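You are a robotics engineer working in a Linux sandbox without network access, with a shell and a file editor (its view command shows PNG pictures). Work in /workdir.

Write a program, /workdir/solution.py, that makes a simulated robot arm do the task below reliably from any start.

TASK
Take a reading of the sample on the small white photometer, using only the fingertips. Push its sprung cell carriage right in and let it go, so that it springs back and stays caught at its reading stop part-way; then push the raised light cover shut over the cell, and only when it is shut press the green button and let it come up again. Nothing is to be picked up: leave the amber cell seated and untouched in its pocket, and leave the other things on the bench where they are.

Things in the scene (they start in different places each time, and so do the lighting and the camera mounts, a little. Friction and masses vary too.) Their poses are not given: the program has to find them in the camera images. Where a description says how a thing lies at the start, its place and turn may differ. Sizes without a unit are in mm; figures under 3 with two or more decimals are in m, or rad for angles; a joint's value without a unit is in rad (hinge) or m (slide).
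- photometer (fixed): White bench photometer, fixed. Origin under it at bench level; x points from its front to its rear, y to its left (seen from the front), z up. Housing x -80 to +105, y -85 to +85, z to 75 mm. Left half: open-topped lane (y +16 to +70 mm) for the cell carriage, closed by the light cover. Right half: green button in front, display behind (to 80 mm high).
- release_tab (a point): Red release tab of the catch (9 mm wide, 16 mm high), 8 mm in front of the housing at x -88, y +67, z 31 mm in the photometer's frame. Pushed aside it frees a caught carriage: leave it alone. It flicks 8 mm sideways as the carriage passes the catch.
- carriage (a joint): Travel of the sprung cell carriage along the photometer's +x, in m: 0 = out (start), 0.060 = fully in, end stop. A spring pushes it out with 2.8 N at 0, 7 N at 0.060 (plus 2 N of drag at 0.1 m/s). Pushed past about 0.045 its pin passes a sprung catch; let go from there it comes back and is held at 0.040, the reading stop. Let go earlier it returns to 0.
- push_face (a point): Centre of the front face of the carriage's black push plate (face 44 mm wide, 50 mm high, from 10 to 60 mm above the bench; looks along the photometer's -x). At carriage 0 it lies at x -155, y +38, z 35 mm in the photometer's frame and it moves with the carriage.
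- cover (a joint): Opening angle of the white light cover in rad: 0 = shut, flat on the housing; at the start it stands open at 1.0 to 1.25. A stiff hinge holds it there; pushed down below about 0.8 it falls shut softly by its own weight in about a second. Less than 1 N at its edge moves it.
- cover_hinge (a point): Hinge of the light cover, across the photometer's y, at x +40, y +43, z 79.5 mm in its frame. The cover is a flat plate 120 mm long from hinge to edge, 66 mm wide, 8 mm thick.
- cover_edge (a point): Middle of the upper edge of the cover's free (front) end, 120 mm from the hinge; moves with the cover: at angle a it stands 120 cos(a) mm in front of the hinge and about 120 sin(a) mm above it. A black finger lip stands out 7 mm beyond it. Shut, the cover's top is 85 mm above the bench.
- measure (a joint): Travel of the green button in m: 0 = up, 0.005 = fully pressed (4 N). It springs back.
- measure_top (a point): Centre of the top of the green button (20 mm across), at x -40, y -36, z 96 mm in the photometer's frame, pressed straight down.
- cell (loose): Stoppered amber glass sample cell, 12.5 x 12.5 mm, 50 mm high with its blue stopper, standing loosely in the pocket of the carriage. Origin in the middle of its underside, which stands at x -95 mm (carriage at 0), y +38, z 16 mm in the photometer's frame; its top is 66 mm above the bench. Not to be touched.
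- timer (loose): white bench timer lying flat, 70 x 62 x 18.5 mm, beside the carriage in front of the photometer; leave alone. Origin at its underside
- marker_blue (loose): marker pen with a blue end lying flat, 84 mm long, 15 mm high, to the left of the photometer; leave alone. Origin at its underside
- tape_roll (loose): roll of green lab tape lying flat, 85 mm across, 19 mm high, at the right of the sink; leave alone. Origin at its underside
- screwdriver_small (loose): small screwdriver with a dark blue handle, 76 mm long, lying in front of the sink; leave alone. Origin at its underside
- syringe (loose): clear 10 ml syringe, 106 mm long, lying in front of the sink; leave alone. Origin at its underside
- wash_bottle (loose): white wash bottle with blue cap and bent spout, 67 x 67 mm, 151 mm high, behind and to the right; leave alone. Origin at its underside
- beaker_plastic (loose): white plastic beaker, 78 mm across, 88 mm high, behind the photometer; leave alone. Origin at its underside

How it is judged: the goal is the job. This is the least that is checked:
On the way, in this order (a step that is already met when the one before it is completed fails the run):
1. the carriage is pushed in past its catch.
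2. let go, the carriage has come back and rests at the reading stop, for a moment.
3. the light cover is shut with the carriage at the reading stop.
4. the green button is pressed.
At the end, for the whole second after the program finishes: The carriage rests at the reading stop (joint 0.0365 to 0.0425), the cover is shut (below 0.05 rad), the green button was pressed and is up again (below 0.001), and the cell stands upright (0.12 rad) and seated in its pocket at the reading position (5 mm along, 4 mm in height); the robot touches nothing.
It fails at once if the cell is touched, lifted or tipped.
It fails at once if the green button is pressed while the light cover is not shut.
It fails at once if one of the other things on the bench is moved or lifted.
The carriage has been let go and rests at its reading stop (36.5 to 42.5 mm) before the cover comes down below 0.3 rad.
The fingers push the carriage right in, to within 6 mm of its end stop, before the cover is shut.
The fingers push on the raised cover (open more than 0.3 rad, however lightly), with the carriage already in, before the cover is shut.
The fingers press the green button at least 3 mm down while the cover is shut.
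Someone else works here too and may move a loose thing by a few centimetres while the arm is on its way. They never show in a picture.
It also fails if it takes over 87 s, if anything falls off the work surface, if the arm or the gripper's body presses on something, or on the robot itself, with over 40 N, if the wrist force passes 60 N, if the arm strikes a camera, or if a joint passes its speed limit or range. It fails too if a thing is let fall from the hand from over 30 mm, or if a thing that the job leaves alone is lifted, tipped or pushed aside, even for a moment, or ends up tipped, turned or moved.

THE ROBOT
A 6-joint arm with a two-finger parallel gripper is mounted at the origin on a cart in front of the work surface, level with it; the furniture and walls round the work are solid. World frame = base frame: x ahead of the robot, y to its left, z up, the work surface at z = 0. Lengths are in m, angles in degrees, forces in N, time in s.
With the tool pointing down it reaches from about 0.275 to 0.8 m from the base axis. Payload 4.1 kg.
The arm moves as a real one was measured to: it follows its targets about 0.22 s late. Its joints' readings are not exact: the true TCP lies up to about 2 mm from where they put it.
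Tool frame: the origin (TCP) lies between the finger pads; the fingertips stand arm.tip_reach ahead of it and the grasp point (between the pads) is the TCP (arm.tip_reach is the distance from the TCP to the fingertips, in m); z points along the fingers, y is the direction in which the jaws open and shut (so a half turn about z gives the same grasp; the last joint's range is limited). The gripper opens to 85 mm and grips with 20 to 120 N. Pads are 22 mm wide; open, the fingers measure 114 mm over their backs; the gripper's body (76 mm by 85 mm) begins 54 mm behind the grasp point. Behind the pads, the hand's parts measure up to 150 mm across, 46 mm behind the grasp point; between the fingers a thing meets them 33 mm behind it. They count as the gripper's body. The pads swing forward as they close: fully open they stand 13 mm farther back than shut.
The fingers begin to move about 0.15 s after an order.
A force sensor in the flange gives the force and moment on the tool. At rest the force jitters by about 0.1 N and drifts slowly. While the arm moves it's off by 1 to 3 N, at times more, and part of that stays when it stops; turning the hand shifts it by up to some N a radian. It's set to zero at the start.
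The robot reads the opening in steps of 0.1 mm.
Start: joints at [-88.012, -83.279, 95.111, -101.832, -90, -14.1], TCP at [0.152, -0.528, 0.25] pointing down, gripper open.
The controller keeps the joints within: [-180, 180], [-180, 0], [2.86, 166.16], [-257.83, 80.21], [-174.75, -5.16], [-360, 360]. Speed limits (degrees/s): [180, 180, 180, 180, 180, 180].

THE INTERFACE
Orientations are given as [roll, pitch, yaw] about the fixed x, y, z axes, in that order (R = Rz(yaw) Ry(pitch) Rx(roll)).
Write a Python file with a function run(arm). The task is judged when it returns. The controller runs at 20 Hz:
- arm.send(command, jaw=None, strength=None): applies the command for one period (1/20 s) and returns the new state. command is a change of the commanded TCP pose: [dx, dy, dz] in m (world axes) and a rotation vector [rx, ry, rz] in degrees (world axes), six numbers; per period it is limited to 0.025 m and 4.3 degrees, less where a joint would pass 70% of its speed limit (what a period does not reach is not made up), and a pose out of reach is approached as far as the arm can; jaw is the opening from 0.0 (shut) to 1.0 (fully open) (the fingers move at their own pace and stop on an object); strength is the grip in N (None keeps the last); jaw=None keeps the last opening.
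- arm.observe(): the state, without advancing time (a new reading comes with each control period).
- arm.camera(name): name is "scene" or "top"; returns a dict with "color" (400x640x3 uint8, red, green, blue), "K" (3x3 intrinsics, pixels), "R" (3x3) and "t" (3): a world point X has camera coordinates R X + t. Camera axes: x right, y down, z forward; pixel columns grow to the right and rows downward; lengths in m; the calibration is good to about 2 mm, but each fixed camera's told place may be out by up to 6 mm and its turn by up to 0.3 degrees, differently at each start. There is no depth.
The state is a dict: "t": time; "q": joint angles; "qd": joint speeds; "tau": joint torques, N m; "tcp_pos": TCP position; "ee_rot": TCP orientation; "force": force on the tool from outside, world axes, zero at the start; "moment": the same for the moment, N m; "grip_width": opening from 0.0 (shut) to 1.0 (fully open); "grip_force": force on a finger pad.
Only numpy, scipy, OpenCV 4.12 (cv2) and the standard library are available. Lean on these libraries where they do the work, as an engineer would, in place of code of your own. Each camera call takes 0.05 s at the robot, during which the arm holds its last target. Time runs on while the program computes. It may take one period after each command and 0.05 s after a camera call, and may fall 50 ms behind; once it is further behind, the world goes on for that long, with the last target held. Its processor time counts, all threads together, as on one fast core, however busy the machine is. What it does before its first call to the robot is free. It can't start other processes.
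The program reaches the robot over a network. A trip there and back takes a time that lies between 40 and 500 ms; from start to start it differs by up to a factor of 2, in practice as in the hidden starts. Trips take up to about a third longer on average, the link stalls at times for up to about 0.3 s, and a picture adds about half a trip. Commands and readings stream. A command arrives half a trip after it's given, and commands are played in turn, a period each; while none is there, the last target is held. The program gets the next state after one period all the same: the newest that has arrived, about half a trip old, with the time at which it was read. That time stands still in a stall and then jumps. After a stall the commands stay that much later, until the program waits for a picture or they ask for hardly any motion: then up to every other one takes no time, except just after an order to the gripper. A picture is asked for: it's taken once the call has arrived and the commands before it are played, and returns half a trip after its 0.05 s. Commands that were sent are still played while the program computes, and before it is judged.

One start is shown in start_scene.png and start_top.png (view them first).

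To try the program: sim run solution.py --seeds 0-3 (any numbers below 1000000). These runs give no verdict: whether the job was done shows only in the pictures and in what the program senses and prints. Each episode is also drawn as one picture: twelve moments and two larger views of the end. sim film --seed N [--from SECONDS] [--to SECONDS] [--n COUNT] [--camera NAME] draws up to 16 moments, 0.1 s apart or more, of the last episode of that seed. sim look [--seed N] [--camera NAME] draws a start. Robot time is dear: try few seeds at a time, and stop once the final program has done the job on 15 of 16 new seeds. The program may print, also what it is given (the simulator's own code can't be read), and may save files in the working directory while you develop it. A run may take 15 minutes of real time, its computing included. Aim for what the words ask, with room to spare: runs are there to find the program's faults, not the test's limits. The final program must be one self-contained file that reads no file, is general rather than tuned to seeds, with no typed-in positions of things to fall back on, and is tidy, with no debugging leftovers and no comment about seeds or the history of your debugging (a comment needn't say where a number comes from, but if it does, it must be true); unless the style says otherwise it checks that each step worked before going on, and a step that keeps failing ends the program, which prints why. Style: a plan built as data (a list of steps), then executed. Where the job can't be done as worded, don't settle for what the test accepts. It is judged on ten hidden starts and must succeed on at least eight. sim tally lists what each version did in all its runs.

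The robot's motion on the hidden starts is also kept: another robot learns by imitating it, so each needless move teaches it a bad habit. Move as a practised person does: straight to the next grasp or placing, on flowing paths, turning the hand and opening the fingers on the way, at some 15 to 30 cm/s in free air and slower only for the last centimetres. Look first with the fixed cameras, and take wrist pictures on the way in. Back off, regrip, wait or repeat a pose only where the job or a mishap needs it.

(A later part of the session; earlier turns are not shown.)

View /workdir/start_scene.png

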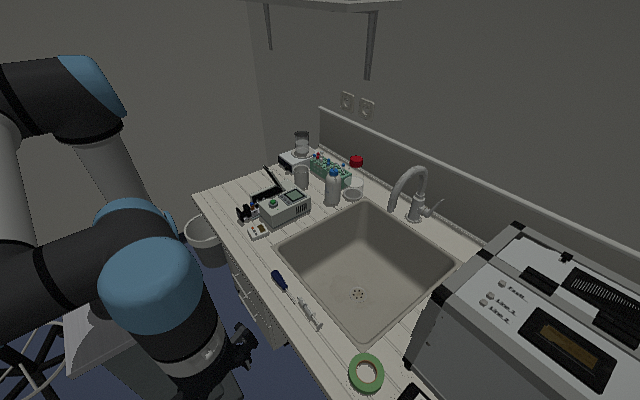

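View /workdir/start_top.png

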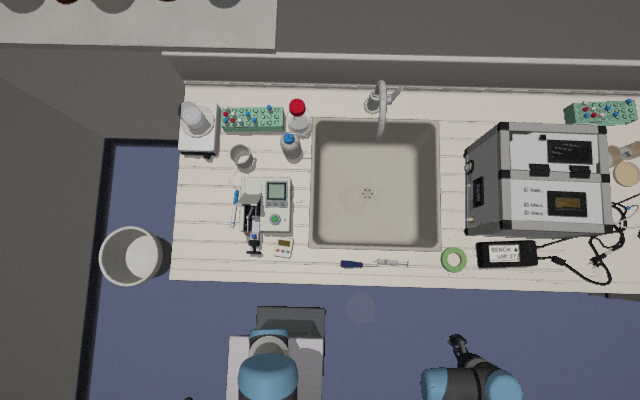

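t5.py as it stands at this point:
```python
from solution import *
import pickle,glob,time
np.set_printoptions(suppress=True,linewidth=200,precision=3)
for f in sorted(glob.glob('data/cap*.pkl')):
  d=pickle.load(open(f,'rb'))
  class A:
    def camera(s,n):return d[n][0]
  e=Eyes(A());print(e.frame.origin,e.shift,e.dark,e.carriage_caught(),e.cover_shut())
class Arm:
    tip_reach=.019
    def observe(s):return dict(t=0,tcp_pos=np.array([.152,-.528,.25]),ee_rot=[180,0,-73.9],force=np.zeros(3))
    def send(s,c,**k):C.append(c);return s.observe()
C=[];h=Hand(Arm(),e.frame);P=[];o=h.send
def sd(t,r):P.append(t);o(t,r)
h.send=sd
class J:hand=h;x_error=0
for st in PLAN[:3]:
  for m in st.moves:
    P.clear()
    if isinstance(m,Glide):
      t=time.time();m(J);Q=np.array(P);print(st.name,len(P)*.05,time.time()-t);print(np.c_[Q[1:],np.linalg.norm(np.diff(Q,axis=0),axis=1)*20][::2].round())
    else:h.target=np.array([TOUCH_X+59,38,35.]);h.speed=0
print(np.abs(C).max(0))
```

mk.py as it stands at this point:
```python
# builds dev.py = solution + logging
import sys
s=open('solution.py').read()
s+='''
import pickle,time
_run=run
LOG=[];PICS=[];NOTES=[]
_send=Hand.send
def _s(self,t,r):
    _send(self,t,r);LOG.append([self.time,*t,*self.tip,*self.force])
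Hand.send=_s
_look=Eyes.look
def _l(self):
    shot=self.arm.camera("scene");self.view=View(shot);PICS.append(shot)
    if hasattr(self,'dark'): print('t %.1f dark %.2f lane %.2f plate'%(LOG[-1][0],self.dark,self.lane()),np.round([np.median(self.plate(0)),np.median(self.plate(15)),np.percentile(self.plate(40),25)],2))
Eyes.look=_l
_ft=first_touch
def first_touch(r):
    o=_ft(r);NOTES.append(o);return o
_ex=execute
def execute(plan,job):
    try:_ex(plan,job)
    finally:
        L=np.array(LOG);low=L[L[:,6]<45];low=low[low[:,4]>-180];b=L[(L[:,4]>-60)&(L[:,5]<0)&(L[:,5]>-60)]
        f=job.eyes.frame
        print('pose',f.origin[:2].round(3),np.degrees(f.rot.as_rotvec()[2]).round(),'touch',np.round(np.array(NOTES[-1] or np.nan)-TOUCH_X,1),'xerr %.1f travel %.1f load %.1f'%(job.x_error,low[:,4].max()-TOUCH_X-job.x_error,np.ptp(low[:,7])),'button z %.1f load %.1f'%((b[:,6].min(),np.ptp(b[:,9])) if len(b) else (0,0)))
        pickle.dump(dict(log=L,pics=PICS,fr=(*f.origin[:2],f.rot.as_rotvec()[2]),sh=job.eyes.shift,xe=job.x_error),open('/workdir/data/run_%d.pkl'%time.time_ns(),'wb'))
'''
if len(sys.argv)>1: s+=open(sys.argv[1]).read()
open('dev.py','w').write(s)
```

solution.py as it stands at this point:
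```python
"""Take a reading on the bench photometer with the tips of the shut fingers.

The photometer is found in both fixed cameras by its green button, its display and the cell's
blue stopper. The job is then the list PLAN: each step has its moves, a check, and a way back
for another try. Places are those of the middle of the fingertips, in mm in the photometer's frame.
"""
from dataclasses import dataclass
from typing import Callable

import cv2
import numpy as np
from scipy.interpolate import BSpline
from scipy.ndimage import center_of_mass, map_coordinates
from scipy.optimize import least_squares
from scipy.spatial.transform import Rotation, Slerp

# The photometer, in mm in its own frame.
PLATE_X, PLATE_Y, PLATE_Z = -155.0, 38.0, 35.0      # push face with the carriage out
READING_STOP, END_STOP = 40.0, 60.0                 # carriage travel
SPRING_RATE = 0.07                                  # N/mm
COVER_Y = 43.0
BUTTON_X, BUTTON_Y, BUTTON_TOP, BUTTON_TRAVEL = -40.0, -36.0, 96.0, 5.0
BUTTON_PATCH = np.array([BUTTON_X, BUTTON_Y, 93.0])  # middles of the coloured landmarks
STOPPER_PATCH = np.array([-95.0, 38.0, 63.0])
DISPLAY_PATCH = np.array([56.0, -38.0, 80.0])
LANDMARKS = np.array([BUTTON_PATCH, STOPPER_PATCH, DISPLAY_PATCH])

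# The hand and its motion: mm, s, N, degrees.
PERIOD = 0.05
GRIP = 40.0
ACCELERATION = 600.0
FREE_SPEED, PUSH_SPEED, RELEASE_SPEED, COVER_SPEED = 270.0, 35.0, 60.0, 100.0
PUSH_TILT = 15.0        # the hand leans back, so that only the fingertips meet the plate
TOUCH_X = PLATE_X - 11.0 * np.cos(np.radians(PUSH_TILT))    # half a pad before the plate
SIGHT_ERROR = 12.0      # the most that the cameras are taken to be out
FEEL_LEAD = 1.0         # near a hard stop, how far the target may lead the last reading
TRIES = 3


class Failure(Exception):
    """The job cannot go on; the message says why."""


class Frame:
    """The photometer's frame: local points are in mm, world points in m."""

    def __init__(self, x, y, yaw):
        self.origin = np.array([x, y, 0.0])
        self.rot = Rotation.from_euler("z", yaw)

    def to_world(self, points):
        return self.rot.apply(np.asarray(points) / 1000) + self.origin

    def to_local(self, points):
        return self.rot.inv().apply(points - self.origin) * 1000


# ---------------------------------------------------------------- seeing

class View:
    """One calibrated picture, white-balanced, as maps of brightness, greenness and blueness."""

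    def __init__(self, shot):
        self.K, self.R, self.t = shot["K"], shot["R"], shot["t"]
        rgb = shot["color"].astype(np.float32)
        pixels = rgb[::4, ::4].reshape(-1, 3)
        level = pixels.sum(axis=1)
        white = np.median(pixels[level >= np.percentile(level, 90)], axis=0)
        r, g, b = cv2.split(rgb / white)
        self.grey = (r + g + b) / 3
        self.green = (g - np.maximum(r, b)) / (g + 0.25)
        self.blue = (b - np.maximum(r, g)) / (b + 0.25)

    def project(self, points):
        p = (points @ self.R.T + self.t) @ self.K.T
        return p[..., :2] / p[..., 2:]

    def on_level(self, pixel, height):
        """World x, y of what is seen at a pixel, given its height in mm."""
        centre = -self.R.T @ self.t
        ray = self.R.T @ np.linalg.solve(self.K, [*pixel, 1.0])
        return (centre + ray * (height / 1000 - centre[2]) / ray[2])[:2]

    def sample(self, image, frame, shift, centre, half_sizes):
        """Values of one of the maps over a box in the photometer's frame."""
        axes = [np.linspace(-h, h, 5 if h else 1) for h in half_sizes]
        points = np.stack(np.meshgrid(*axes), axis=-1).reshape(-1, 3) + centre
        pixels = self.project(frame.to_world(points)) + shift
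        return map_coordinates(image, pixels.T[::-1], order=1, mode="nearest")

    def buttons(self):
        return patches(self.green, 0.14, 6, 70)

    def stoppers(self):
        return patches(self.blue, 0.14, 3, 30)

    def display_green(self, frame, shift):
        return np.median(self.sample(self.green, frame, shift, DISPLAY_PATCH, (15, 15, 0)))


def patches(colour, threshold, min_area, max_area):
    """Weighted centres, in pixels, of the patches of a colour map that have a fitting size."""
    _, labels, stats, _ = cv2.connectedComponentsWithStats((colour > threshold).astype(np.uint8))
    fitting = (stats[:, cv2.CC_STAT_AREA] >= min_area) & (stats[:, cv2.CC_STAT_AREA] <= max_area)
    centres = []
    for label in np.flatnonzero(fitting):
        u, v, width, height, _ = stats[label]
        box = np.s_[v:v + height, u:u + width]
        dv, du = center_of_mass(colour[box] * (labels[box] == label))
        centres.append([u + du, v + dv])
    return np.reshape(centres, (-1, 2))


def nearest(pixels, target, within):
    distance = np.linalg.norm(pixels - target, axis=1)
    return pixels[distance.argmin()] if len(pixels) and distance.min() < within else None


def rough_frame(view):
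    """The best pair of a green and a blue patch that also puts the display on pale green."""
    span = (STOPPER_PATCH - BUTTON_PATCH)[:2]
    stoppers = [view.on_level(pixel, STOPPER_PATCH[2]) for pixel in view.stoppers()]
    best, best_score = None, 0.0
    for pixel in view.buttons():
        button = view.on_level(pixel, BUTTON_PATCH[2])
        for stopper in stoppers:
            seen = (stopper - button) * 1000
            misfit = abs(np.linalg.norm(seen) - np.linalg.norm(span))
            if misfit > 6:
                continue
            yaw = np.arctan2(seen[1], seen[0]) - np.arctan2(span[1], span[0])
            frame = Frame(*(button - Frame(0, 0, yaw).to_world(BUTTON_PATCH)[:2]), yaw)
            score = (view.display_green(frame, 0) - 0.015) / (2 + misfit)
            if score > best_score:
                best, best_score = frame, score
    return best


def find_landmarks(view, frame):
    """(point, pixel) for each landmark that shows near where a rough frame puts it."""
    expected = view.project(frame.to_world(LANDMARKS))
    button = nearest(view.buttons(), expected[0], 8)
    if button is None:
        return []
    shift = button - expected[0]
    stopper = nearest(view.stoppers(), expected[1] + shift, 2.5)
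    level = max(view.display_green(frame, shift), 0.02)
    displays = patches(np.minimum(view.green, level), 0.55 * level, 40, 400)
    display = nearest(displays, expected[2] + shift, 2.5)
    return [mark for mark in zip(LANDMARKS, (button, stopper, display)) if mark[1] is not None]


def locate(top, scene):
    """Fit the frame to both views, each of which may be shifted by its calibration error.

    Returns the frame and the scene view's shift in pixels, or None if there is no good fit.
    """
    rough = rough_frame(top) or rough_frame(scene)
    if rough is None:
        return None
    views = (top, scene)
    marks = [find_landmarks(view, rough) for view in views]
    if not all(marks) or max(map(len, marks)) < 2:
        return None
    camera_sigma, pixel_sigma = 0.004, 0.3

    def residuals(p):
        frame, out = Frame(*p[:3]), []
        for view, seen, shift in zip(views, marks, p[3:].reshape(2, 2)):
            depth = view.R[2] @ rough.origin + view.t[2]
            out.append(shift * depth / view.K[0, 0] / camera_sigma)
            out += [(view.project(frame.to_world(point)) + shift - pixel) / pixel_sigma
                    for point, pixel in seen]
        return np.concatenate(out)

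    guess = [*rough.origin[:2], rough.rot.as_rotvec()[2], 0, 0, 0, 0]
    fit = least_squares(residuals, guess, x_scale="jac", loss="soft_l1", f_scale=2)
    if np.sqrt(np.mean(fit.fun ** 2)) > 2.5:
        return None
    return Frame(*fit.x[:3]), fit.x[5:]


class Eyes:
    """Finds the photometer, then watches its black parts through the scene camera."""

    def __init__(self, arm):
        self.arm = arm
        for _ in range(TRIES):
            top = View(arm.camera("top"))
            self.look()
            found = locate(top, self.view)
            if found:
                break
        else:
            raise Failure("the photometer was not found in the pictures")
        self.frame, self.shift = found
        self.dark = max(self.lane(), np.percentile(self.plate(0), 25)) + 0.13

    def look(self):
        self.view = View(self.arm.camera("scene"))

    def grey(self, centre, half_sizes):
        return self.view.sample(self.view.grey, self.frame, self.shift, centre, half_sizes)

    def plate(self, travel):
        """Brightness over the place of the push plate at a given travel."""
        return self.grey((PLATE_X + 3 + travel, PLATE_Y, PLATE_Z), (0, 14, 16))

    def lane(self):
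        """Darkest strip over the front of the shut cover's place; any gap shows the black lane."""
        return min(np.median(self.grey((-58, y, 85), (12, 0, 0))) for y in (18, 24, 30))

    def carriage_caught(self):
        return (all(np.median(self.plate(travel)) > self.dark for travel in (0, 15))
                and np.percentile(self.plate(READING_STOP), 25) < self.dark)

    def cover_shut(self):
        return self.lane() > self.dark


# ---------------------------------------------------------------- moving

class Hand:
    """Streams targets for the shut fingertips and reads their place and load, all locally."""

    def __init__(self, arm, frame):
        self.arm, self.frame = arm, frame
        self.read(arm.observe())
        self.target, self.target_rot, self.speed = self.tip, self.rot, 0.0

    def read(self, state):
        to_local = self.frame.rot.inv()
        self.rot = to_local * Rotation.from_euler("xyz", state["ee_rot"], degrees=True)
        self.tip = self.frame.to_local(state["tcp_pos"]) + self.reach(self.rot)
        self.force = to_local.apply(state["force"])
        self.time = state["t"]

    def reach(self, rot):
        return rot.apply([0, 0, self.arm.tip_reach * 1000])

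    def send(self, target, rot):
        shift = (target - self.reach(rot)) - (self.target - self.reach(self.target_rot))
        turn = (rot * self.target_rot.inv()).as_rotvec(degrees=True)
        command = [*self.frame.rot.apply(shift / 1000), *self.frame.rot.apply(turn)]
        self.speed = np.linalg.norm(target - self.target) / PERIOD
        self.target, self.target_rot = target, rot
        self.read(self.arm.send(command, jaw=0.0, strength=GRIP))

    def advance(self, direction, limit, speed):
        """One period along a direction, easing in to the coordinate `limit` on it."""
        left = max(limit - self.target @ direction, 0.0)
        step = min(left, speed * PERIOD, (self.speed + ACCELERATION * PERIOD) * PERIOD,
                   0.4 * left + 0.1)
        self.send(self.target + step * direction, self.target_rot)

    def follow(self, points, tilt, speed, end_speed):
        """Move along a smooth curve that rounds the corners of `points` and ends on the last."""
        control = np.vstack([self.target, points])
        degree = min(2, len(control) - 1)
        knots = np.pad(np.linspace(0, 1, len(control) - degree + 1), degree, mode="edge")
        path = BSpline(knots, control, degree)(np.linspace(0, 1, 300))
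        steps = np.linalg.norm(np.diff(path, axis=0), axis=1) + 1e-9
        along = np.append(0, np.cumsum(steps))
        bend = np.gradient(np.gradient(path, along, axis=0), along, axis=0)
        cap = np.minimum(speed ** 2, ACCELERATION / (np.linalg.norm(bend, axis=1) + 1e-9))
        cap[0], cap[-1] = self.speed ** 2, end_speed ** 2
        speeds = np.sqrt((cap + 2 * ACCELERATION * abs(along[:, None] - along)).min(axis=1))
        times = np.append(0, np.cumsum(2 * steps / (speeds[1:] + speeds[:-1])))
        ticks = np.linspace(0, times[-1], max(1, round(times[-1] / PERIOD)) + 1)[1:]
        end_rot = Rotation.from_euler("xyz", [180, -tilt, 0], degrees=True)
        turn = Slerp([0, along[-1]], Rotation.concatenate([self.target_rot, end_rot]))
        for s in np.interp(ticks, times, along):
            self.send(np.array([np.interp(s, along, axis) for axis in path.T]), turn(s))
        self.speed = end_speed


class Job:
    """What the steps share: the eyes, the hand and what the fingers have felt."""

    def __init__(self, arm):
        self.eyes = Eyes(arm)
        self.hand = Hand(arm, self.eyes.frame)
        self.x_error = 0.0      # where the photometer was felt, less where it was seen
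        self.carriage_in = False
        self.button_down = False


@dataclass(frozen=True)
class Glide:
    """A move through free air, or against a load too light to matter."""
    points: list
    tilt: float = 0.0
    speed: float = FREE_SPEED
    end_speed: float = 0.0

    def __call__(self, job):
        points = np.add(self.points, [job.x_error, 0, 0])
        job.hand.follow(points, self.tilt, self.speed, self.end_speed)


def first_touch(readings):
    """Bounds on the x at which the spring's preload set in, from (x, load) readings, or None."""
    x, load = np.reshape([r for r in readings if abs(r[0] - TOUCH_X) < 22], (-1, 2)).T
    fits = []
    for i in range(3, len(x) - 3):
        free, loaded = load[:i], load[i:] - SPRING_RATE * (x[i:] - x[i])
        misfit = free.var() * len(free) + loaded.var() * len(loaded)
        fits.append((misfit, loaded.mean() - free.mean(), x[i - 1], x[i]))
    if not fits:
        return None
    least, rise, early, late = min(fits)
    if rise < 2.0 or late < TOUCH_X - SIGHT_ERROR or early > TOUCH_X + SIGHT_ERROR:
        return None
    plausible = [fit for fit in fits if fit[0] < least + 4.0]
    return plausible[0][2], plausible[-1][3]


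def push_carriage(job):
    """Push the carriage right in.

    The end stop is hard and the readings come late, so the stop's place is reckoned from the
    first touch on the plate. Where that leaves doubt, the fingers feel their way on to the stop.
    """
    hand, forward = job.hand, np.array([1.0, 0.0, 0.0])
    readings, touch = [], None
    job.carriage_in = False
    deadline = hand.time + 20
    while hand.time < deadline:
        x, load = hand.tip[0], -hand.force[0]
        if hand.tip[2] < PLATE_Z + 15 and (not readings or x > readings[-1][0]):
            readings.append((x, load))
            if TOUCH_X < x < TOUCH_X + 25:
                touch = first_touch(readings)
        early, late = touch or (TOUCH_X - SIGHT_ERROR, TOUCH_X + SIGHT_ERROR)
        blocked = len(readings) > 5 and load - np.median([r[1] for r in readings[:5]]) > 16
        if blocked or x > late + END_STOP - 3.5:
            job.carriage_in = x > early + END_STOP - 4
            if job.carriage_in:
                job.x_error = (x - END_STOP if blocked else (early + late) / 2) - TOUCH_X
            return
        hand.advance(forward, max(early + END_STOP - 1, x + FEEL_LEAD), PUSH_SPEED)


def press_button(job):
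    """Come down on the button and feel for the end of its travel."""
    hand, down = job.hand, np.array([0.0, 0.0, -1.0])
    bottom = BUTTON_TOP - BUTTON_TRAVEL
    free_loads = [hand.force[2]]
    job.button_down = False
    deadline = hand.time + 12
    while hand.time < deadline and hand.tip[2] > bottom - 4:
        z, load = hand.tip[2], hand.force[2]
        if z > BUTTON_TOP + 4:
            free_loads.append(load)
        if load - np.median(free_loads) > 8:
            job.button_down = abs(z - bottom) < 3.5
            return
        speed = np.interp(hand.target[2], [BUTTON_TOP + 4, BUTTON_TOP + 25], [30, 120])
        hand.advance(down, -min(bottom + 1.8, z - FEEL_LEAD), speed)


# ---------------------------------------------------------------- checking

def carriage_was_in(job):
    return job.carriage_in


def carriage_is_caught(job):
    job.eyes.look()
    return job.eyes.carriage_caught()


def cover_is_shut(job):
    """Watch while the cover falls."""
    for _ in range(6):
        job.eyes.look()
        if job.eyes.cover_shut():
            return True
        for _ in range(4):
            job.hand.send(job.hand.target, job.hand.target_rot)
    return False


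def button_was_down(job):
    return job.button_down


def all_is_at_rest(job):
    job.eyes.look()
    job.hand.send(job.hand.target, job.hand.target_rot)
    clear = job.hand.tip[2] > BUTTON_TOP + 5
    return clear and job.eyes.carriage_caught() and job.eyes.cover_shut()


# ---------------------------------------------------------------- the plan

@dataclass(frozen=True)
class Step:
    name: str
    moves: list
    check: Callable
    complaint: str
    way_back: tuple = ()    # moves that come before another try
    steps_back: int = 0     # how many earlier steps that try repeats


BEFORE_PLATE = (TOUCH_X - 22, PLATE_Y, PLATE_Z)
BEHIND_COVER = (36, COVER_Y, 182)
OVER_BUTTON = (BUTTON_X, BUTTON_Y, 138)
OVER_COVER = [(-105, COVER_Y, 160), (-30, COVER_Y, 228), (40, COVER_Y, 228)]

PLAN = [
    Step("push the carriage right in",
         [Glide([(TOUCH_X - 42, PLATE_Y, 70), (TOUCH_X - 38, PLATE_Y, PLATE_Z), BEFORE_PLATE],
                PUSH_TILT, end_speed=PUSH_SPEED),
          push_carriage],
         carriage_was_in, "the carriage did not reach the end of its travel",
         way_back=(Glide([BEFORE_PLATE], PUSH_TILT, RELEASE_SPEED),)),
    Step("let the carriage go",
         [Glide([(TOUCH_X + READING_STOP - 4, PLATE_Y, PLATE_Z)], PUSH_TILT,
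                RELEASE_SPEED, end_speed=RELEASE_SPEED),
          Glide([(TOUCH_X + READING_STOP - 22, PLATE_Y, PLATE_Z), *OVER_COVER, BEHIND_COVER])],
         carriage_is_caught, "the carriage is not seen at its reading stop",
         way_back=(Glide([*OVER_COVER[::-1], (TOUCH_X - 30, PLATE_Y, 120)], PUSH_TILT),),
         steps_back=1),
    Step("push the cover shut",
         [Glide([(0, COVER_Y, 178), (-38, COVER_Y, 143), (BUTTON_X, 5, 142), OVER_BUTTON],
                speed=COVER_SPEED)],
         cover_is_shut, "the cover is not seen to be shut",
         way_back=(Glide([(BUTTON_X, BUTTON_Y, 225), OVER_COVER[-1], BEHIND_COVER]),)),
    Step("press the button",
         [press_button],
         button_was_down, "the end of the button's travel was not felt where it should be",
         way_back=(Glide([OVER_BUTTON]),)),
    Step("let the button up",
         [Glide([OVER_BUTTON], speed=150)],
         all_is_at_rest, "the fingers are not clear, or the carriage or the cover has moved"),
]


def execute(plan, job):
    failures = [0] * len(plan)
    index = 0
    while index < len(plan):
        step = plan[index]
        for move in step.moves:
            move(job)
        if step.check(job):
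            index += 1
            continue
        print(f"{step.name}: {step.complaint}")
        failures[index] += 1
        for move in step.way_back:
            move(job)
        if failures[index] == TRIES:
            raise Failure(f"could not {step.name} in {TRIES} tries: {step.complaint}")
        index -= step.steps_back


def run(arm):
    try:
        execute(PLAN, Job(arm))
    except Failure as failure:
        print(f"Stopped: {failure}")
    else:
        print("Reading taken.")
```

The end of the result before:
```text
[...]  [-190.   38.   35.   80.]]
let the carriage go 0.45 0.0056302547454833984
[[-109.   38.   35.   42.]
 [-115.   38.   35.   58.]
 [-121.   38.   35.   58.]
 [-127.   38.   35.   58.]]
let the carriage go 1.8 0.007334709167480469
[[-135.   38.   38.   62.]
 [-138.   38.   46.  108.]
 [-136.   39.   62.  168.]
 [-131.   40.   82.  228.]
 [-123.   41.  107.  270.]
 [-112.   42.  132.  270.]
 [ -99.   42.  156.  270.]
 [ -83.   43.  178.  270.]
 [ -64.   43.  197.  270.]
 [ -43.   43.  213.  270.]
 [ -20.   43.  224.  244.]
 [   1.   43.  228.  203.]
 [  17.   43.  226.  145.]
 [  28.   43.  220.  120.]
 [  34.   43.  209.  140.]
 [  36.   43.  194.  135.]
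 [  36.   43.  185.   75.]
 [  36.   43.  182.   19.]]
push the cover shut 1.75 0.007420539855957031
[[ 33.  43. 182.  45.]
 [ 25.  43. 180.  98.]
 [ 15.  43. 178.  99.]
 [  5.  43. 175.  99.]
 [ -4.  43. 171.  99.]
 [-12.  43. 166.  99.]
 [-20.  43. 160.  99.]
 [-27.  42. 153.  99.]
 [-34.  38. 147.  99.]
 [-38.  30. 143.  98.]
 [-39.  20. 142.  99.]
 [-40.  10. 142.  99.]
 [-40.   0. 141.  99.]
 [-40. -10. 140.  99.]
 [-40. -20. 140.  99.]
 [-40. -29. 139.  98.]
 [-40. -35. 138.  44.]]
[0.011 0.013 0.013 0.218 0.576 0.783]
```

```bash
cd /workdir; python3 - <<'E'
s=open('solution.py').read()
s=s.replace("[(TOUCH_X - 42, PLATE_Y, 70), (TOUCH_X - 38, PLATE_Y, PLATE_Z), BEFORE_PLATE]","[(TOUCH_X - 55, PLATE_Y - 70, 70), (TOUCH_X - 48, PLATE_Y, PLATE_Z), BEFORE_PLATE]")
s=s.replace("(np.linspace(0, 1, 300))","((1 - np.cos(np.linspace(0, np.pi, 300))) / 2)")
open('solution.py','w').write(s)
E
python3 t5.py | sed -n '13,17p;42,56p'; python3 mk.py; sim run dev.py --seeds 2-5
```

```text
push the carriage right in 3.9000000000000004 0.016267776489257812
[[-164. -825.  230.   45.]
 [-165. -816.  229.  105.]
 [-166. -801.  226.  164.]
 [-167. -781.  222.  224.]
 [-212. -124.   84.  269.]
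 [-213.  -97.   78.  269.]
 [-215.  -71.   72.  269.]
 [-216.  -45.   66.  269.]
 [-217.  -22.   60.  227.]
 [-217.   -4.   55.  167.]
 [-216.    9.   50.  139.]
 [-212.   23.   42.  173.]
 [-204.   33.   38.  125.]
 [-194.   37.   35.  108.]
 [-188.   38.   35.   50.]]
let the carriage go 0.45 0.0033960342407226562
[[-109.   38.   35.   42.]
 [-115.   38.   35.   58.]
 [-121.   38.   35.   58.]
seed 2: ran (17.33 s)
  peaks (forces smoothed over 0.04 s; joint_speed as a share of its limit): {'wrist_N': 14.46, 'joint_speed': 0.34}
  printed:
    t 9.6 dark 0.16 lane 0.01 plate [1.01 1.01 0.05]
    t 11.8 dark 0.16 lane 0.03 plate [1.01 1.01 0.06]
    t 12.3 dark 0.16 lane 1.06 plate [1.01 1.01 0.05]
    t 15.5 dark 0.16 lane 1.07 plate [1.01 1.01 0.05]
    pose [0.595 0.201] -18.0 touch [0.5 2.2] xerr 1.3 travel 57.7 load 9.6 button z 91.7 load 14.2
    Reading taken.
seed 3: ran (18.55 s)
  peaks (forces smoothed over 0.04 s; joint_speed as a share of its limit): {'wrist_N': 14.34, 'joint_speed': 0.33}
  printed:
    t 9.8 dark 0.21 lane 0.04 plate [1.01 1.   0.06]
    t 12.0 dark 0.21 lane 0.06 plate [1.01 1.   0.08]
    t 12.8 dark 0.21 lane 1.02 plate [1.01 1.   0.08]
    t 16.4 dark 0.21 lane 1.02 plate [1.01 1.01 0.08]
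    pose [0.598 0.057] 4.0 touch [2.8 5.3] xerr 4.0 travel 58.2 load 9.9 button z 91.7 load 14.4
    Reading taken.
seed 4: ran (17.32 s)
  peaks (forces smoothed over 0.04 s; joint_speed as a share of its limit): {'wrist_N': 14.56, 'joint_speed': 0.32}
  printed:
    t 9.5 dark 0.33 lane 0.18 plate [1.   1.   0.16]
    t 11.6 dark 0.33 lane 0.17 plate [1.   1.   0.15]
    t 12.2 dark 0.33 lane 1.03 plate [1.01 1.   0.15]
    t 15.4 dark 0.33 lane 1.03 plate [1.01 1.   0.15]
    pose [0.593 0.088] -19.0 touch [5.7 7.4] xerr 6.6 travel 57.7 load 9.9 button z 91.7 load 14.4
    Reading taken.
seed 5: ran (18.6 s)
  peaks (forces smoothed over 0.04 s; joint_speed as a share of its limit): {'wrist_N': 13.51, 'joint_speed': 0.32}
  printed:
    t 10.3 dark 0.18 lane 0.03 plate [1.01 1.01 0.03]
    t 12.5 dark 0.18 lane 0.07 plate [1.02 1.02 0.02]
    t 13.1 dark 0.18 lane 0.68 plate [1.02 1.02 0.02]
    t 16.6 dark 0.18 lane 0.68 plate [1.02 1.02 0.02]
    pose [0.621 0.102] -10.0 touch [0.8 3.5] xerr 2.1 travel 58.3 load 10.3 button z 91.7 load 13.5
    Reading taken.
seed 2 drawn, picture: /workdir/pics/film_18_2.png
seed 3 drawn, picture: /workdir/pics/film_18_3.png
seed 4 drawn, picture: /workdir/pics/film_18_4.png
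seed 5 drawn, picture: /workdir/pics/film_18_5.png
4 run
```

```bash
cd /workdir; cat > t6.py <<'E'
from solution import *
import pickle,glob,sys
np.set_printoptions(suppress=True,linewidth=250,precision=1,threshold=100000)
for f in sorted(glob.glob('data/run*.pkl')):
  d=pickle.load(open(f,'rb'));L=d['log']
  if d['xe']>6: 
    for r in L[74:]:print(r)
E
python3 t6.py; sim film --seed 4 --from 4.5 --to 16 --n 16 --camera scene
```

```text
[   4.3 -178.9   38.    35.  -203.2   29.9   39.1    5.    -0.5   -0.8]
[   4.4 -177.1   38.    35.  -201.3   32.3   37.8    3.8   -0.4   -0. ]
[   4.4 -175.4   38.    35.  -199.5   33.7   37.1    3.9   -0.     1. ]
[   4.5 -173.6   38.    35.  -196.4   35.2   36.4    3.9   -0.2   -0.2]
[   4.5 -171.9   38.    35.  -193.8   36.2   35.9    4.5    0.1   -0. ]
[   4.6 -170.1   38.    35.  -191.3   36.8   35.6    3.9    1.     0.3]
[   4.6 -168.4   38.    35.  -189.    37.2   35.4    4.6   -0.2   -0.1]
[   4.7 -166.6   38.    35.  -186.9   37.5   35.3    4.7    0.5    0.1]
[   4.7 -164.9   38.    35.  -185.2   37.7   35.2    4.6   -0.1   -0.3]
[   4.8 -163.1   38.    35.  -183.    37.8   35.1    4.9   -0.6    0.8]
[   4.8 -161.4   38.    35.  -181.1   37.9   35.1    4.8   -0.1    1.3]
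[   4.9 -159.6   38.    35.  -179.3   37.9   35.1    4.8    0.9    0.9]
[   4.9 -157.9   38.    35.  -177.5   38.    35.     4.3    0.6    0.7]
[   5.  -156.1   38.    35.  -175.7   38.    35.     3.8   -0.3    0.1]
[   5.  -154.4   38.    35.  -173.9   38.    35.     3.9    0.6   -0.1]
[   5.1 -152.6   38.    35.  -172.5   38.    35.     3.6    0.5   -0.3]
[   5.1 -150.9   38.    35.  -170.7   38.    35.     4.    -0.4   -0.6]
[   5.2 -149.1   38.    35.  -169.    38.    35.     4.5    0.5   -0.4]
[   5.2 -147.4   38.    35.  -166.9   38.    35.     5.1   -0.     0.1]
[   5.3 -145.6   38.    35.  -165.2   38.    35.     4.5   -0.7    1.3]
[   5.3 -143.9   38.    35.  -163.4   38.    35.     4.1   -0.3    0.5]
[   5.4 -142.1   38.    35.  -161.7   38.    35.     3.2    0.3    0.5]
[   5.4 -140.4   38.    35.  -159.9   38.    35.     3.7    0.     0.4]
[   5.5 -138.6   38.    35.  -158.2   38.    35.     1.    -0.5    1.2]
[   5.5 -136.9   38.    35.  -156.6   38.1   34.9    0.3   -1.     2. ]
[   5.6 -135.1   38.    35.  -155.2   38.1   34.9    0.2    0.2    2.8]
[   5.6 -133.4   38.    35.  -153.1   38.1   34.9   -0.2   -0.3    2.3]
[   5.7 -131.6   38.    35.  -151.4   38.1   34.9    0.1   -0.8    3.5]
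[   5.7 -129.9   38.    35.  -149.7   38.1   34.9    0.    -0.7    3.6]
[   5.8 -128.1   38.    35.  -148.2   38.1   34.9   -0.5   -0.7    2.8]
[   5.8 -126.4   38.    35.  -146.2   38.1   34.9   -0.3   -1.     3.3]
[   5.9 -124.6   38.    35.  -144.7   38.1   34.9    0.    -0.9    2.9]
[   5.9 -122.9   38.    35.  -142.7   38.1   34.9   -1.1   -1.3    2.8]
[   6.  -121.1   38.    35.  -141.2   38.1   34.9   -0.4   -0.9    2.6]
[   6.  -119.4   38.    35.  -139.2   38.1   34.9   -0.7   -0.2    2.9]
[   6.1 -117.6   38.    35.  -137.5   38.1   34.9   -0.6   -0.5    3. ]
[   6.1 -115.9   38.    35.  -136.    38.1   34.9   -1.2   -0.6    2.7]
[   6.2 -114.1   38.    35.  -134.    38.1   34.9   -2.5   -0.1    3.5]
[   6.2 -112.4   38.    35.  -132.6   38.1   34.9   -1.3   -0.1    4.4]
[   6.3 -110.6   38.    35.  -130.5   38.1   34.9   -4.8   -1.2    4.9]
[   6.3 -108.9   38.    35.  -128.8   38.2   34.9   -1.8   -1.1    4.5]
[   6.4 -107.1   38.    35.  -127.    38.2   34.9   -3.2   -1.     4.8]
[   6.4 -105.4   38.    35.  -125.3   38.2   34.9   -2.1   -0.6    3.3]
[   6.5 -103.6   38.    35.  -123.5   38.2   34.9   -2.7   -0.8    3.4]
[   6.5 -102.4   38.    35.  -122.1   38.2   34.9   -2.1    0.2    4.5]
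[   6.6 -101.7   38.    35.  -120.    38.2   34.9   -0.2    0.6    2.7]
[   6.6 -101.3   38.    35.  -118.1   38.1   35.    -1.8   -0.8    2.8]
[   6.7 -101.    38.    35.  -116.5   38.1   34.9   -1.7   -0.6    4.1]
[   6.7 -100.9   38.    35.  -115.1   38.1   34.9   -2.1   -0.3    3.8]
[   6.8 -100.9   38.    35.  -113.1   38.2   34.9   -2.9   -0.2    3.8]
[   6.8 -100.9   38.    35.  -112.2   38.2   34.9   -3.2    0.2    4. ]
[   6.9 -100.9   38.    35.  -109.9   38.2   34.9   -2.6   -0.3    3.8]
[   6.9 -100.9   38.    35.  -108.2   38.2   34.9   -2.6    0.1    5. ]
[   7.  -100.9   38.    35.  -106.3   38.2   34.9   -1.7   -0.8    4.2]
[   7.  -100.9   38.    35.  -105.2   38.2   34.9   -2.7    0.     4.7]
[   7.1 -100.9   38.    35.  -103.9   38.2   34.9   -3.1   -0.5    4.9]
[   7.1 -100.9   38.    35.  -103.4   38.2   34.9   -2.9   -0.2    4.4]
[   7.2 -100.9   38.    35.  -102.5   38.2   34.9   -2.4    0.1    4.7]
[   7.2 -100.9   38.    35.  -102.2   38.2   34.9   -2.2   -0.     4.6]
[   7.3 -100.9   38.    35.  -101.8   38.2   34.9   -2.3    0.2    5. ]
[   7.3 -100.8   38.    35.  -101.7   38.2   34.9   -2.     0.4    5. ]
[   7.4 -101.7   38.    35.  -101.5   38.2   34.9   -2.2    0.6    4.6]
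[   7.4 -104.3   38.    35.  -101.5   38.2   34.9   -2.2    0.6    4.5]
[   7.5 -107.4   38.    35.  -101.4   38.2   34.9   -2.2    0.6    4.6]
[   7.5 -110.5   38.    35.  -101.4   38.2   34.9   -2.2    0.4    4.6]
[   7.6 -113.7   38.    35.  -101.3   38.2   34.9   -2.4    0.5    4.5]
[   7.6 -116.8   38.    35.  -101.4   38.2   34.9   -1.8    0.3    4.2]
[   7.7 -119.9   38.    35.  -101.6   38.2   34.9   -1.4    0.8    3.6]
[   7.7 -123.1   38.    35.  -102.6   38.2   34.9   -0.7    0.9    3.6]
[   7.8 -126.3   38.    35.6 -104.1   38.2   34.9    0.    -0.     2.8]
[   7.8 -128.7   38.1   37.5 -106.    38.2   34.9    0.6    0.2    2.8]
[   7.9 -130.5   38.2   41.  -108.3   38.2   34.9    1.2    1.     2.9]
[   7.9 -131.3   38.5   46.4 -110.9   38.2   34.9   -0.3    1.3    2.7]
[   8.  -131.    38.7   53.2 -112.2   38.2   34.9   -0.5    1.6    2.6]
[   8.  -129.8   39.1   61.5 -116.5   38.1   34.9    0.6    0.2    2.4]
[   8.1 -127.7   39.4   71.2 -119.1   38.1   35.     3.5   -0.5   -1.2]
[   8.1 -124.7   39.9   82.2 -121.7   38.1   35.7    5.1   -0.6   -0.7]
[   8.2 -120.8   40.4   94.5 -124.6   38.2   37.4    5.    -1.    -0.3]
[   8.2 -116.3   40.9  107.2 -126.4   38.2   39.3    4.2   -0.    -0.6]
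[   8.2 -111.3   41.3  119.8 -127.5   38.3   41.5    4.6    0.2    0.6]
[   8.3 -105.7   41.8  132.1 -128.7   38.5   48.5    3.8    0.5   -0.9]
[   8.4  -99.5   42.1  144.1 -128.5   38.9   54.9    2.8   -0.2   -1. ]
[   8.4  -92.6   42.4  155.7 -127.5   39.2   61.2    2.    -1.2   -1.2]
[   8.5  -85.    42.7  166.9 -125.2   39.8   71.5    2.9   -0.1   -0.2]
[   8.5  -76.7   42.9  177.6 -122.3   40.3   81.6    1.6   -2.    -1.6]
[   8.6  -67.6   43.   187.6 -118.7   40.9   92.5    2.3   -1.7   -1.7]
[   8.6  -57.8   43.   196.8 -114.4   41.4  103.9    3.9   -1.9   -0.8]
[   8.7  -47.3   43.   205.3 -109.6   41.9  115.6    5.6   -0.3   -0.3]
[   8.7  -36.1   43.   213.  -104.1   42.4  127.3    4.4    0.6   -0. ]
[  8.8 -24.4  43.  219.3 -98.   42.8 139.    5.    0.5   0.5]
[  8.8 -13.1  43.  223.9 -91.3  43.1 150.4   4.2   0.7  -0.2]
[  8.9  -2.2  43.  226.7 -85.2  43.3 159.6   4.3   0.    0.8]
[  8.9   7.9  43.  227.9 -75.8  43.6 172.1   4.    1.3   0.7]
[  9.   16.6  43.  227.7 -67.   43.7 182.2   6.3   1.2  -0.2]
[  9.   23.7  43.  226.3 -59.2  43.8 190.1   6.1  -0.4  -0.2]
[  9.1  29.4  43.  223.6 -49.2  43.9 198.8   4.4   0.5   1.5]
[  9.1  34.1  43.  219.9 -40.5  43.9 205.3   5.2  -1.1   2.5]
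[  9.2  37.8  43.  214.9 -28.2  43.9 212.9   3.8  -1.4   3.1]
[  9.2  40.6  43.  208.5 -17.7  43.8 217.9   5.9  -0.6   2. ]
[  9.3  42.3  43.  200.8  -7.6  43.7 221.4   7.4  -1.2   0.7]
[  9.3  42.9  43.  194.    1.7  43.6 223.5   5.5   0.6   0.9]
[  9.4  42.9  43.  188.8  11.3  43.5 224.1   5.8   0.    1.2]
[  9.4  42.8  43.  185.   18.5  43.4 223.2   5.3   0.9   0.8]
[  9.5  42.6  43.  182.8  23.6  43.3 221.5   6.3   0.3   0.9]
[  9.5  42.6  43.  182.   28.9  43.2 218.3   7.1  -0.6   1.3]
[  9.9  41.8  43.  181.9  42.2  43.  184.8   5.5  -0.5   0.5]
[ 10.   39.6  43.  181.6  42.3  43.  183.9   5.9  -0.4   0.6]
[ 10.   35.9  43.  181.1  42.4  43.  183.4   5.3  -0.4   0.2]
[ 10.1  31.1  43.  180.3  42.5  43.  182.8   4.9  -0.3  -0.2]
[ 10.1  26.3  43.  179.3  42.5  43.  182.5   5.   -0.3   0.2]
[ 10.2  21.4  43.  178.1  42.5  43.  182.3   5.    0.    0.5]
[ 10.2  16.7  43.  176.7  42.2  43.  182.1   5.3   0.4   0.5]
[ 10.3  12.   43.  175.1  41.2  43.  181.9   5.4  -0.8   0.5]
[ 10.3   7.4  43.  173.2  39.6  43.  181.6   5.2  -0.7   0.1]
[ 10.4   2.9  43.  171.   37.1  43.  181.2   5.9  -0.1  -0.5]
[ 10.4  -1.5  43.  168.6  33.8  43.  180.6   4.9  -0.    0.4]
[ 10.5  -5.7  43.  165.9  30.   43.  179.8   5.4  -0.5  -0.1]
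[ 10.5  -9.6  43.  162.9  26.6  43.  179.1   5.9  -0.4  -0.8]
[ 10.6 -13.4  43.  159.6  21.6  43.1 177.7   6.3  -0.7  -0.9]
[ 10.6 -17.   42.7 156.3  17.2  43.1 176.3   5.6  -1.6  -0.8]
[ 10.7 -20.6  41.9 153.   12.7  43.1 174.7   5.1  -0.8   0.9]
[ 10.7 -24.1  40.3 149.8   8.3  43.1 172.8   6.   -1.8  -0.4]
[ 10.8 -27.3  37.9 146.9   3.9  43.1 170.7   6.2  -1.1  -0.8]
[ 10.8 -29.9  34.4 144.6  -0.3  43.1 168.3   6.5  -0.7  -0.4]
[ 10.9 -31.6  30.  143.2  -3.7  43.1 166.1   5.2   0.1   0.2]
[ 10.9 -32.4  25.1 142.5  -8.3  43.  162.8   6.    0.8  -0.2]
[ 11.  -32.6  20.2 142.4 -11.4  42.7 160.4   6.3   1.3   0.9]
[ 11.  -32.8  15.2 142.1 -15.   42.2 157.4   5.6   0.5   1.3]
[ 11.1 -33.   10.2 141.9 -19.1  40.8 153.9   5.5   0.9   1.3]
[ 11.1 -33.1   5.3 141.5 -22.3  39.  151.1   5.1   0.7   0.9]
[ 11.2 -33.2   0.3 141.2 -24.7  36.9 149.    5.6   0.1   0.4]
[ 11.2 -33.2  -4.7 140.8 -27.1  33.8 147.    4.5   0.1   0.8]
[ 11.3 -33.3  -9.6 140.4 -28.9  30.1 145.5   4.7   0.2   0.6]
[ 11.3 -33.4 -14.6 140.  -30.3  25.2 144.2   4.9  -0.6  -0.5]
[ 11.4 -33.4 -19.5 139.5 -31.2  20.8 143.5   3.2   1.2  -0. ]
[ 11.4 -33.4 -24.5 139.1 -31.6  17.7 143.    4.9   0.1  -0.4]
[ 11.5 -33.4 -29.3 138.6 -32.2  11.4 142.3   5.8   1.3  -1.7]
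[ 11.5 -33.4 -33.  138.3 -32.5   6.6 141.9   5.1   1.   -0.9]
[ 11.6 -33.4 -35.3 138.1 -32.7   2.5 141.5   5.4   0.   -1.4]
[ 11.6 -33.4 -36.  138.  -32.8  -2.4 141.1   5.5  -0.3  -1. ]
[ 12.  -33.4 -36.  138.  -33.3 -33.2 138.3   5.9  -0.5  -0. ]
[ 12.1 -33.4 -36.  138.  -33.4 -34.3 138.2   6.1  -0.1  -0. ]
[ 12.1 -33.4 -36.  138.  -33.4 -34.9 138.1   5.7   0.2  -0.1]
[ 12.2 -33.4 -36.  138.  -33.4 -35.3 138.1   5.6   0.7  -0. ]
[ 12.6 -33.4 -36.  136.5 -33.4 -36.  138.    5.5   0.7  -0. ]
[ 12.6 -33.4 -36.  133.5 -33.4 -36.  138.    5.4   0.8   0.2]
[ 12.7 -33.4 -36.  129.  -33.4 -36.  138.    5.6   0.9   0.1]
[ 12.7 -33.4 -36.  123.  -33.4 -36.  138.    5.5   0.9   0.2]
[ 12.8 -33.4 -36.  117.  -33.4 -36.  138.    5.5   0.8   0.2]
[ 12.8 -33.4 -36.  111.9 -33.4 -36.  137.8   5.6   0.7   0.2]
[ 12.9 -33.4 -36.  107.8 -33.4 -36.  137.4   5.2   0.7   0.1]
[ 12.9 -33.4 -36.  104.6 -33.3 -36.  136.1   4.8  -0.3   1.3]
[ 13.  -33.4 -36.  102.1 -33.3 -36.  133.8   5.3   0.    1.6]
[ 13.  -33.4 -36.  100.2 -33.3 -36.  130.6   5.1  -0.2   1.1]
[ 13.1 -33.4 -36.   98.6 -33.3 -36.  126.5   5.7   0.7   0.5]
[ 13.1 -33.4 -36.   97.1 -33.3 -36.  122.8   5.2  -0.   -0.6]
[ 13.2 -33.4 -36.   95.6 -33.3 -36.  117.6   5.9   0.6  -0.4]
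[ 13.2 -33.4 -36.   94.4 -33.3 -36.  114.2   5.5   0.4  -0.5]
[ 13.3 -33.4 -36.   93.7 -33.4 -36.  110.5   5.2   0.6   1.2]
[ 13.3 -33.4 -36.   93.2 -33.4 -36.  107.2   4.5   0.3   1.2]
[ 13.4 -33.4 -36.   93.  -33.4 -36.  104.5   4.6   0.3   0.1]
[ 13.4 -33.4 -36.   92.8 -33.4 -36.  101.8   5.3   0.9  -0. ]
[ 13.5 -33.4 -36.   92.8 -33.4 -36.  100.2   5.7  -0.4   0.2]
[ 13.5 -33.4 -36.   92.8 -33.4 -36.   98.4   5.5  -0.5   0.4]
[ 13.6 -33.4 -36.   92.8 -33.4 -36.   96.7   5.1   0.1   1.1]
[ 13.6 -33.4 -36.   92.8 -33.4 -36.   95.7   4.3   0.1   1.9]
[ 13.7 -33.4 -36.   92.8 -33.4 -36.   94.8   3.6   0.5   2.8]
[ 13.7 -33.4 -36.   92.8 -33.4 -36.   94.2   3.9  -0.1   2.7]
[ 13.8 -33.4 -36.   92.8 -33.4 -36.   93.8   3.8  -0.5   2.8]
[ 13.8 -33.4 -36.   92.8 -33.4 -36.   93.5   4.3  -0.6   3.1]
[ 13.9 -33.4 -36.   92.5 -33.4 -36.   93.3   4.2  -0.5   2.9]
[ 13.9 -33.4 -36.   92.3 -33.4 -36.   93.2   4.2  -0.3   3.4]
[ 14.  -33.4 -36.   92.2 -33.4 -36.   93.1   4.   -0.2   3.4]
[ 14.  -33.4 -36.   92.1 -33.4 -36.   93.1   4.   -0.5   3.6]
[ 14.1 -33.4 -36.   92.1 -33.4 -36.   93.    4.3  -0.3   3.5]
[ 14.1 -33.4 -36.   92.  -33.4 -36.   93.    4.   -0.5   3.6]
[ 14.2 -33.4 -36.   92.  -33.4 -36.   92.9   4.2  -0.3   3.7]
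[ 14.2 -33.4 -36.   91.9 -33.4 -36.   92.8   4.1  -0.3   3.6]
[ 14.3 -33.4 -36.   91.8 -33.4 -36.   92.7   3.8  -0.2   3.6]
[ 14.3 -33.4 -36.   91.7 -33.4 -36.   92.6   3.6  -0.1   3.5]
[ 14.4 -33.4 -36.   91.6 -33.4 -36.   92.5   3.7  -0.3   3.9]
[ 14.4 -33.4 -36.   91.5 -33.4 -36.   92.4   3.8  -0.5   4. ]
[ 14.5 -33.4 -36.   91.4 -33.4 -36.   92.3   3.8  -0.4   4.1]
[ 14.5 -33.4 -36.   91.3 -33.4 -36.   92.3   3.7  -0.3   4.2]
[ 14.6 -33.4 -36.   91.3 -33.4 -36.   92.2   3.7  -0.3   4. ]
[ 14.6 -33.4 -36.   91.2 -33.4 -36.   92.1   3.7  -0.3   4.4]
[ 14.7 -33.4 -36.   91.1 -33.4 -36.   92.    3.7  -0.    4.2]
[ 14.7 -33.4 -36.   91.  -33.4 -36.   91.9   3.4  -0.4   4.8]
[ 14.8 -33.4 -36.   90.9 -33.4 -36.   91.9   2.8  -0.9   6.6]
[ 14.8 -33.4 -36.   90.9 -33.4 -36.   91.8   2.3  -1.    7.7]
[ 14.9 -33.4 -36.   90.8 -33.4 -36.   91.8   1.6  -1.1   8.4]
[ 14.9 -33.4 -36.   91.7 -33.4 -36.   91.8   1.4  -1.1   9. ]
[ 15.  -33.4 -36.   94.  -33.4 -36.   91.8   0.8  -1.6  10.5]
[ 15.  -33.4 -36.   98.  -33.3 -36.   91.7   0.2  -1.9  11.3]
[ 15.1 -33.4 -36.  103.6 -33.3 -36.   91.7  -0.4  -2.1  12.6]
[ 15.1 -33.4 -36.  110.7 -33.3 -36.   91.7  -0.7  -2.2  13.4]
[ 15.2 -33.4 -36.  118.3 -33.3 -36.   91.7  -0.6  -2.2  13. ]
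[ 15.2 -33.4 -36.  125.4 -33.4 -36.   91.8   1.6  -1.5   7.1]
[ 15.3 -33.4 -36.  130.9 -33.4 -36.   92.2   4.3  -0.8   3.2]
[ 15.3 -33.4 -36.  134.9 -33.5 -36.   93.9   5.3  -0.5   1.6]
[ 15.4 -33.4 -36.  137.2 -33.5 -36.   96.    5.9  -0.9   1.5]
[ 15.4 -33.4 -36.  138.  -33.5 -36.  100.4   5.2   0.   -0.1]
[ 15.8 -33.4 -36.  138.  -33.3 -35.9 135.    4.3  -0.6   0.2]
picture: /workdir/pics/part_0_4.png
```

View /workdir/pics/part_0_4.png

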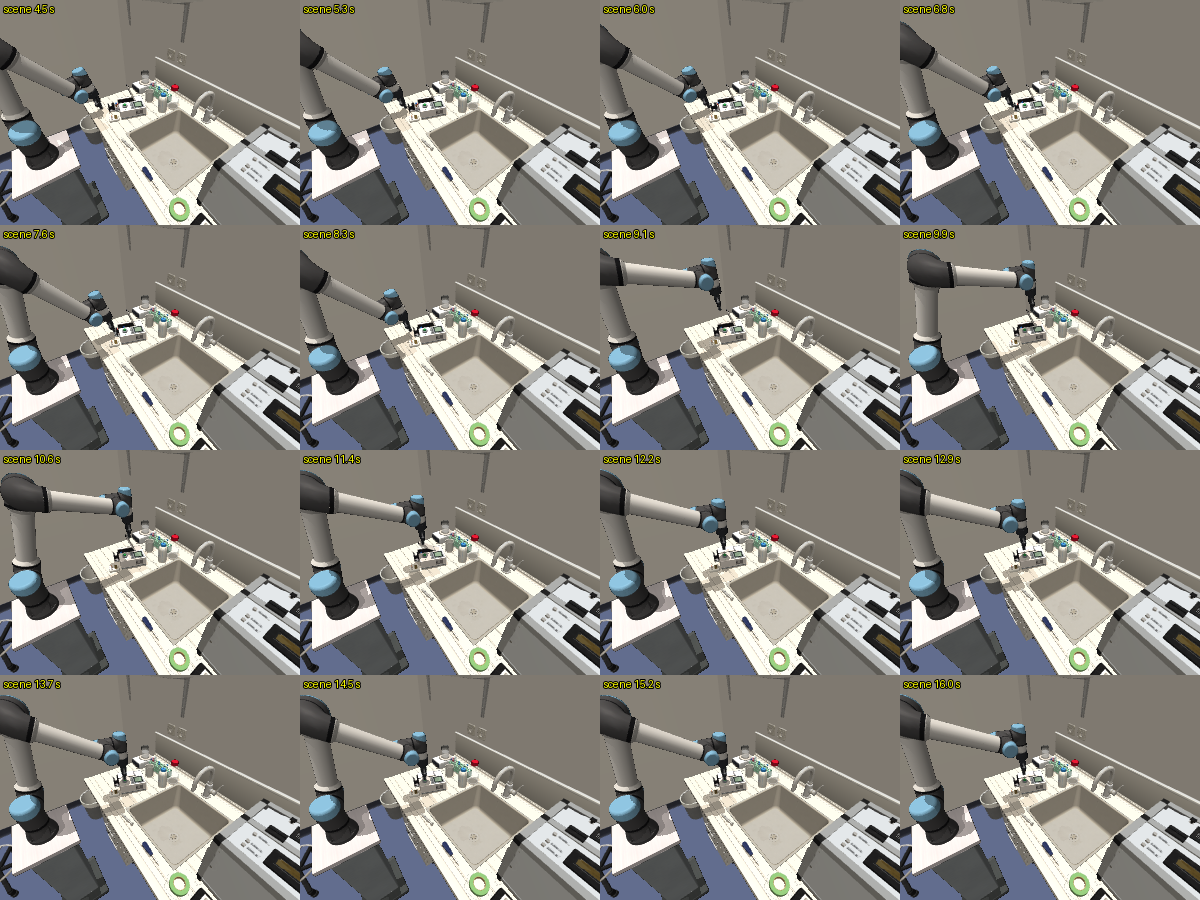

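```bash
cd /workdir; python3 - <<'E'
s=open('solution.py').read()
def r(a,b):
    global s
    assert s.count(a)==1,a
    s=s.replace(a,b)
r('''        self.time = state["t"]
''','''        self.opening, self.time = state["grip_width"], state["t"]
''')
r('''    def advance(self''','''    def hold(self):
        self.send(self.target, self.target_rot)

    def settle(self):
        """Hold until the readings have caught up with the target; False if they never do."""
        for _ in range(40):
            self.hold()
            if np.linalg.norm(self.tip - self.target) < 2:
                return True
        return False

    def advance(self''')
r('''            job.hand.send(job.hand.target, job.hand.target_rot)
    return False''','''            job.hand.hold()
    return False''')
r('''    job.hand.send(job.hand.target, job.hand.target_rot)
    clear = job.hand.tip[2] > BUTTON_TOP + 5
    return clear and job''','''    return job.hand.settle() and job''')
r('''        if blocked or x > late + END_STOP - 3.5:
            job.carriage_in = x > early + END_STOP - 4
''','''        if blocked or (readings and x > late + END_STOP - 3.5):
            job.carriage_in = (blocked or touch is not None) and x > early + END_STOP - 4
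''')
r("bottom + 1.8","bottom + 1")
r('''def carriage_was_in''','''def fingers_are_shut(job):
    return job.hand.opening < 0.05


def carriage_was_in''')
r('''    Step("push the carriage right in",
''','''    Step("bring the shut fingers to the push plate",
''')
r('''end_speed=PUSH_SPEED),
          push_carriage],
''','''end_speed=PUSH_SPEED)],
         fingers_are_shut, "the fingers have not shut"),
    Step("push the carriage right in",
         [push_carriage],
''')
r('''(Glide([*OVER_COVER[::-1], (TOUCH_X - 30, PLATE_Y, 120)], PUSH_TILT),)''','''(Glide([*OVER_COVER[::-1], (TOUCH_X - 26, PLATE_Y, 110), BEFORE_PLATE],
                         PUSH_TILT),)''')
r('''            move(job)
        if failures''','''            move(job)
        if not job.hand.settle():
            raise Failure(f"the hand is held up after trying to {step.name}")
        if failures''')
open('solution.py','w').write(s)
E
cat > fault.py <<'E'

# faults: first push stops short; second push has no first touch; first cover stroke passes too high
import dataclasses
_n=dict(p=0,c=0)
def bad_push(job):
    global first_touch
    _n['p']+=1
    if _n['p']==1:
        Glide([(TOUCH_X+34,38,35)],PUSH_TILT,35)(job);job.carriage_in=True
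    else:
        first_touch=lambda r:NOTES.append(None);push_carriage(job)
_cov=PLAN[3].moves[0]
def bad_cover(job):
    _n['c']+=1
    (Glide([(36,43,235),(-60,43,235),(-90,-60,200),(-90,-60,140),OVER_BUTTON]) if _n['c']==1 else _cov)(job)
PLAN[1]=dataclasses.replace(PLAN[1],moves=[bad_push]);PLAN[3]=dataclasses.replace(PLAN[3],moves=[bad_cover])
E
python3 mk.py fault.py; sim run dev.py --seeds 8
```

```text
seed 8: ran (38.85 s)
  peaks (forces smoothed over 0.04 s; joint_speed as a share of its limit): {'wrist_N': 23.88, 'joint_speed': 0.33}
  printed:
    t 7.4 dark 0.34 lane 0.18 plate [0.21 0.19 0.18]
    let the carriage go: the carriage is not seen at its reading stop
    t 24.3 dark 0.34 lane 0.19 plate [0.99 0.96 0.21]
    t 26.7 dark 0.34 lane 0.18 plate [0.9  0.91 0.21]
    t 27.4 dark 0.34 lane 0.17 plate [0.9  0.9  0.21]
    t 27.9 dark 0.34 lane 0.17 plate [0.9  0.9  0.21]
    t 28.4 dark 0.34 lane 0.18 plate [0.9 0.9 0.2]
    t 28.9 dark 0.34 lane 0.18 plate [0.9  0.9  0.21]
    t 29.5 dark 0.34 lane 0.17 plate [0.9 0.9 0.2]
    push the cover shut: the cover is not seen to be shut
    t 33.6 dark 0.34 lane 0.17 plate [0.9  0.9  0.21]
    t 34.1 dark 0.34 lane 0.89 plate [0.9  0.9  0.21]
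    t 36.9 dark 0.34 lane 0.89 plate [0.9 0.9 0.2]
    pose [0.587 0.137] 12.0 touch nan xerr 0.3 travel 60.1 load 21.2 button z 91.7 load 14.9
    Reading taken.
seed 8 drawn, picture: /workdir/pics/film_19_8.png
1 run
```

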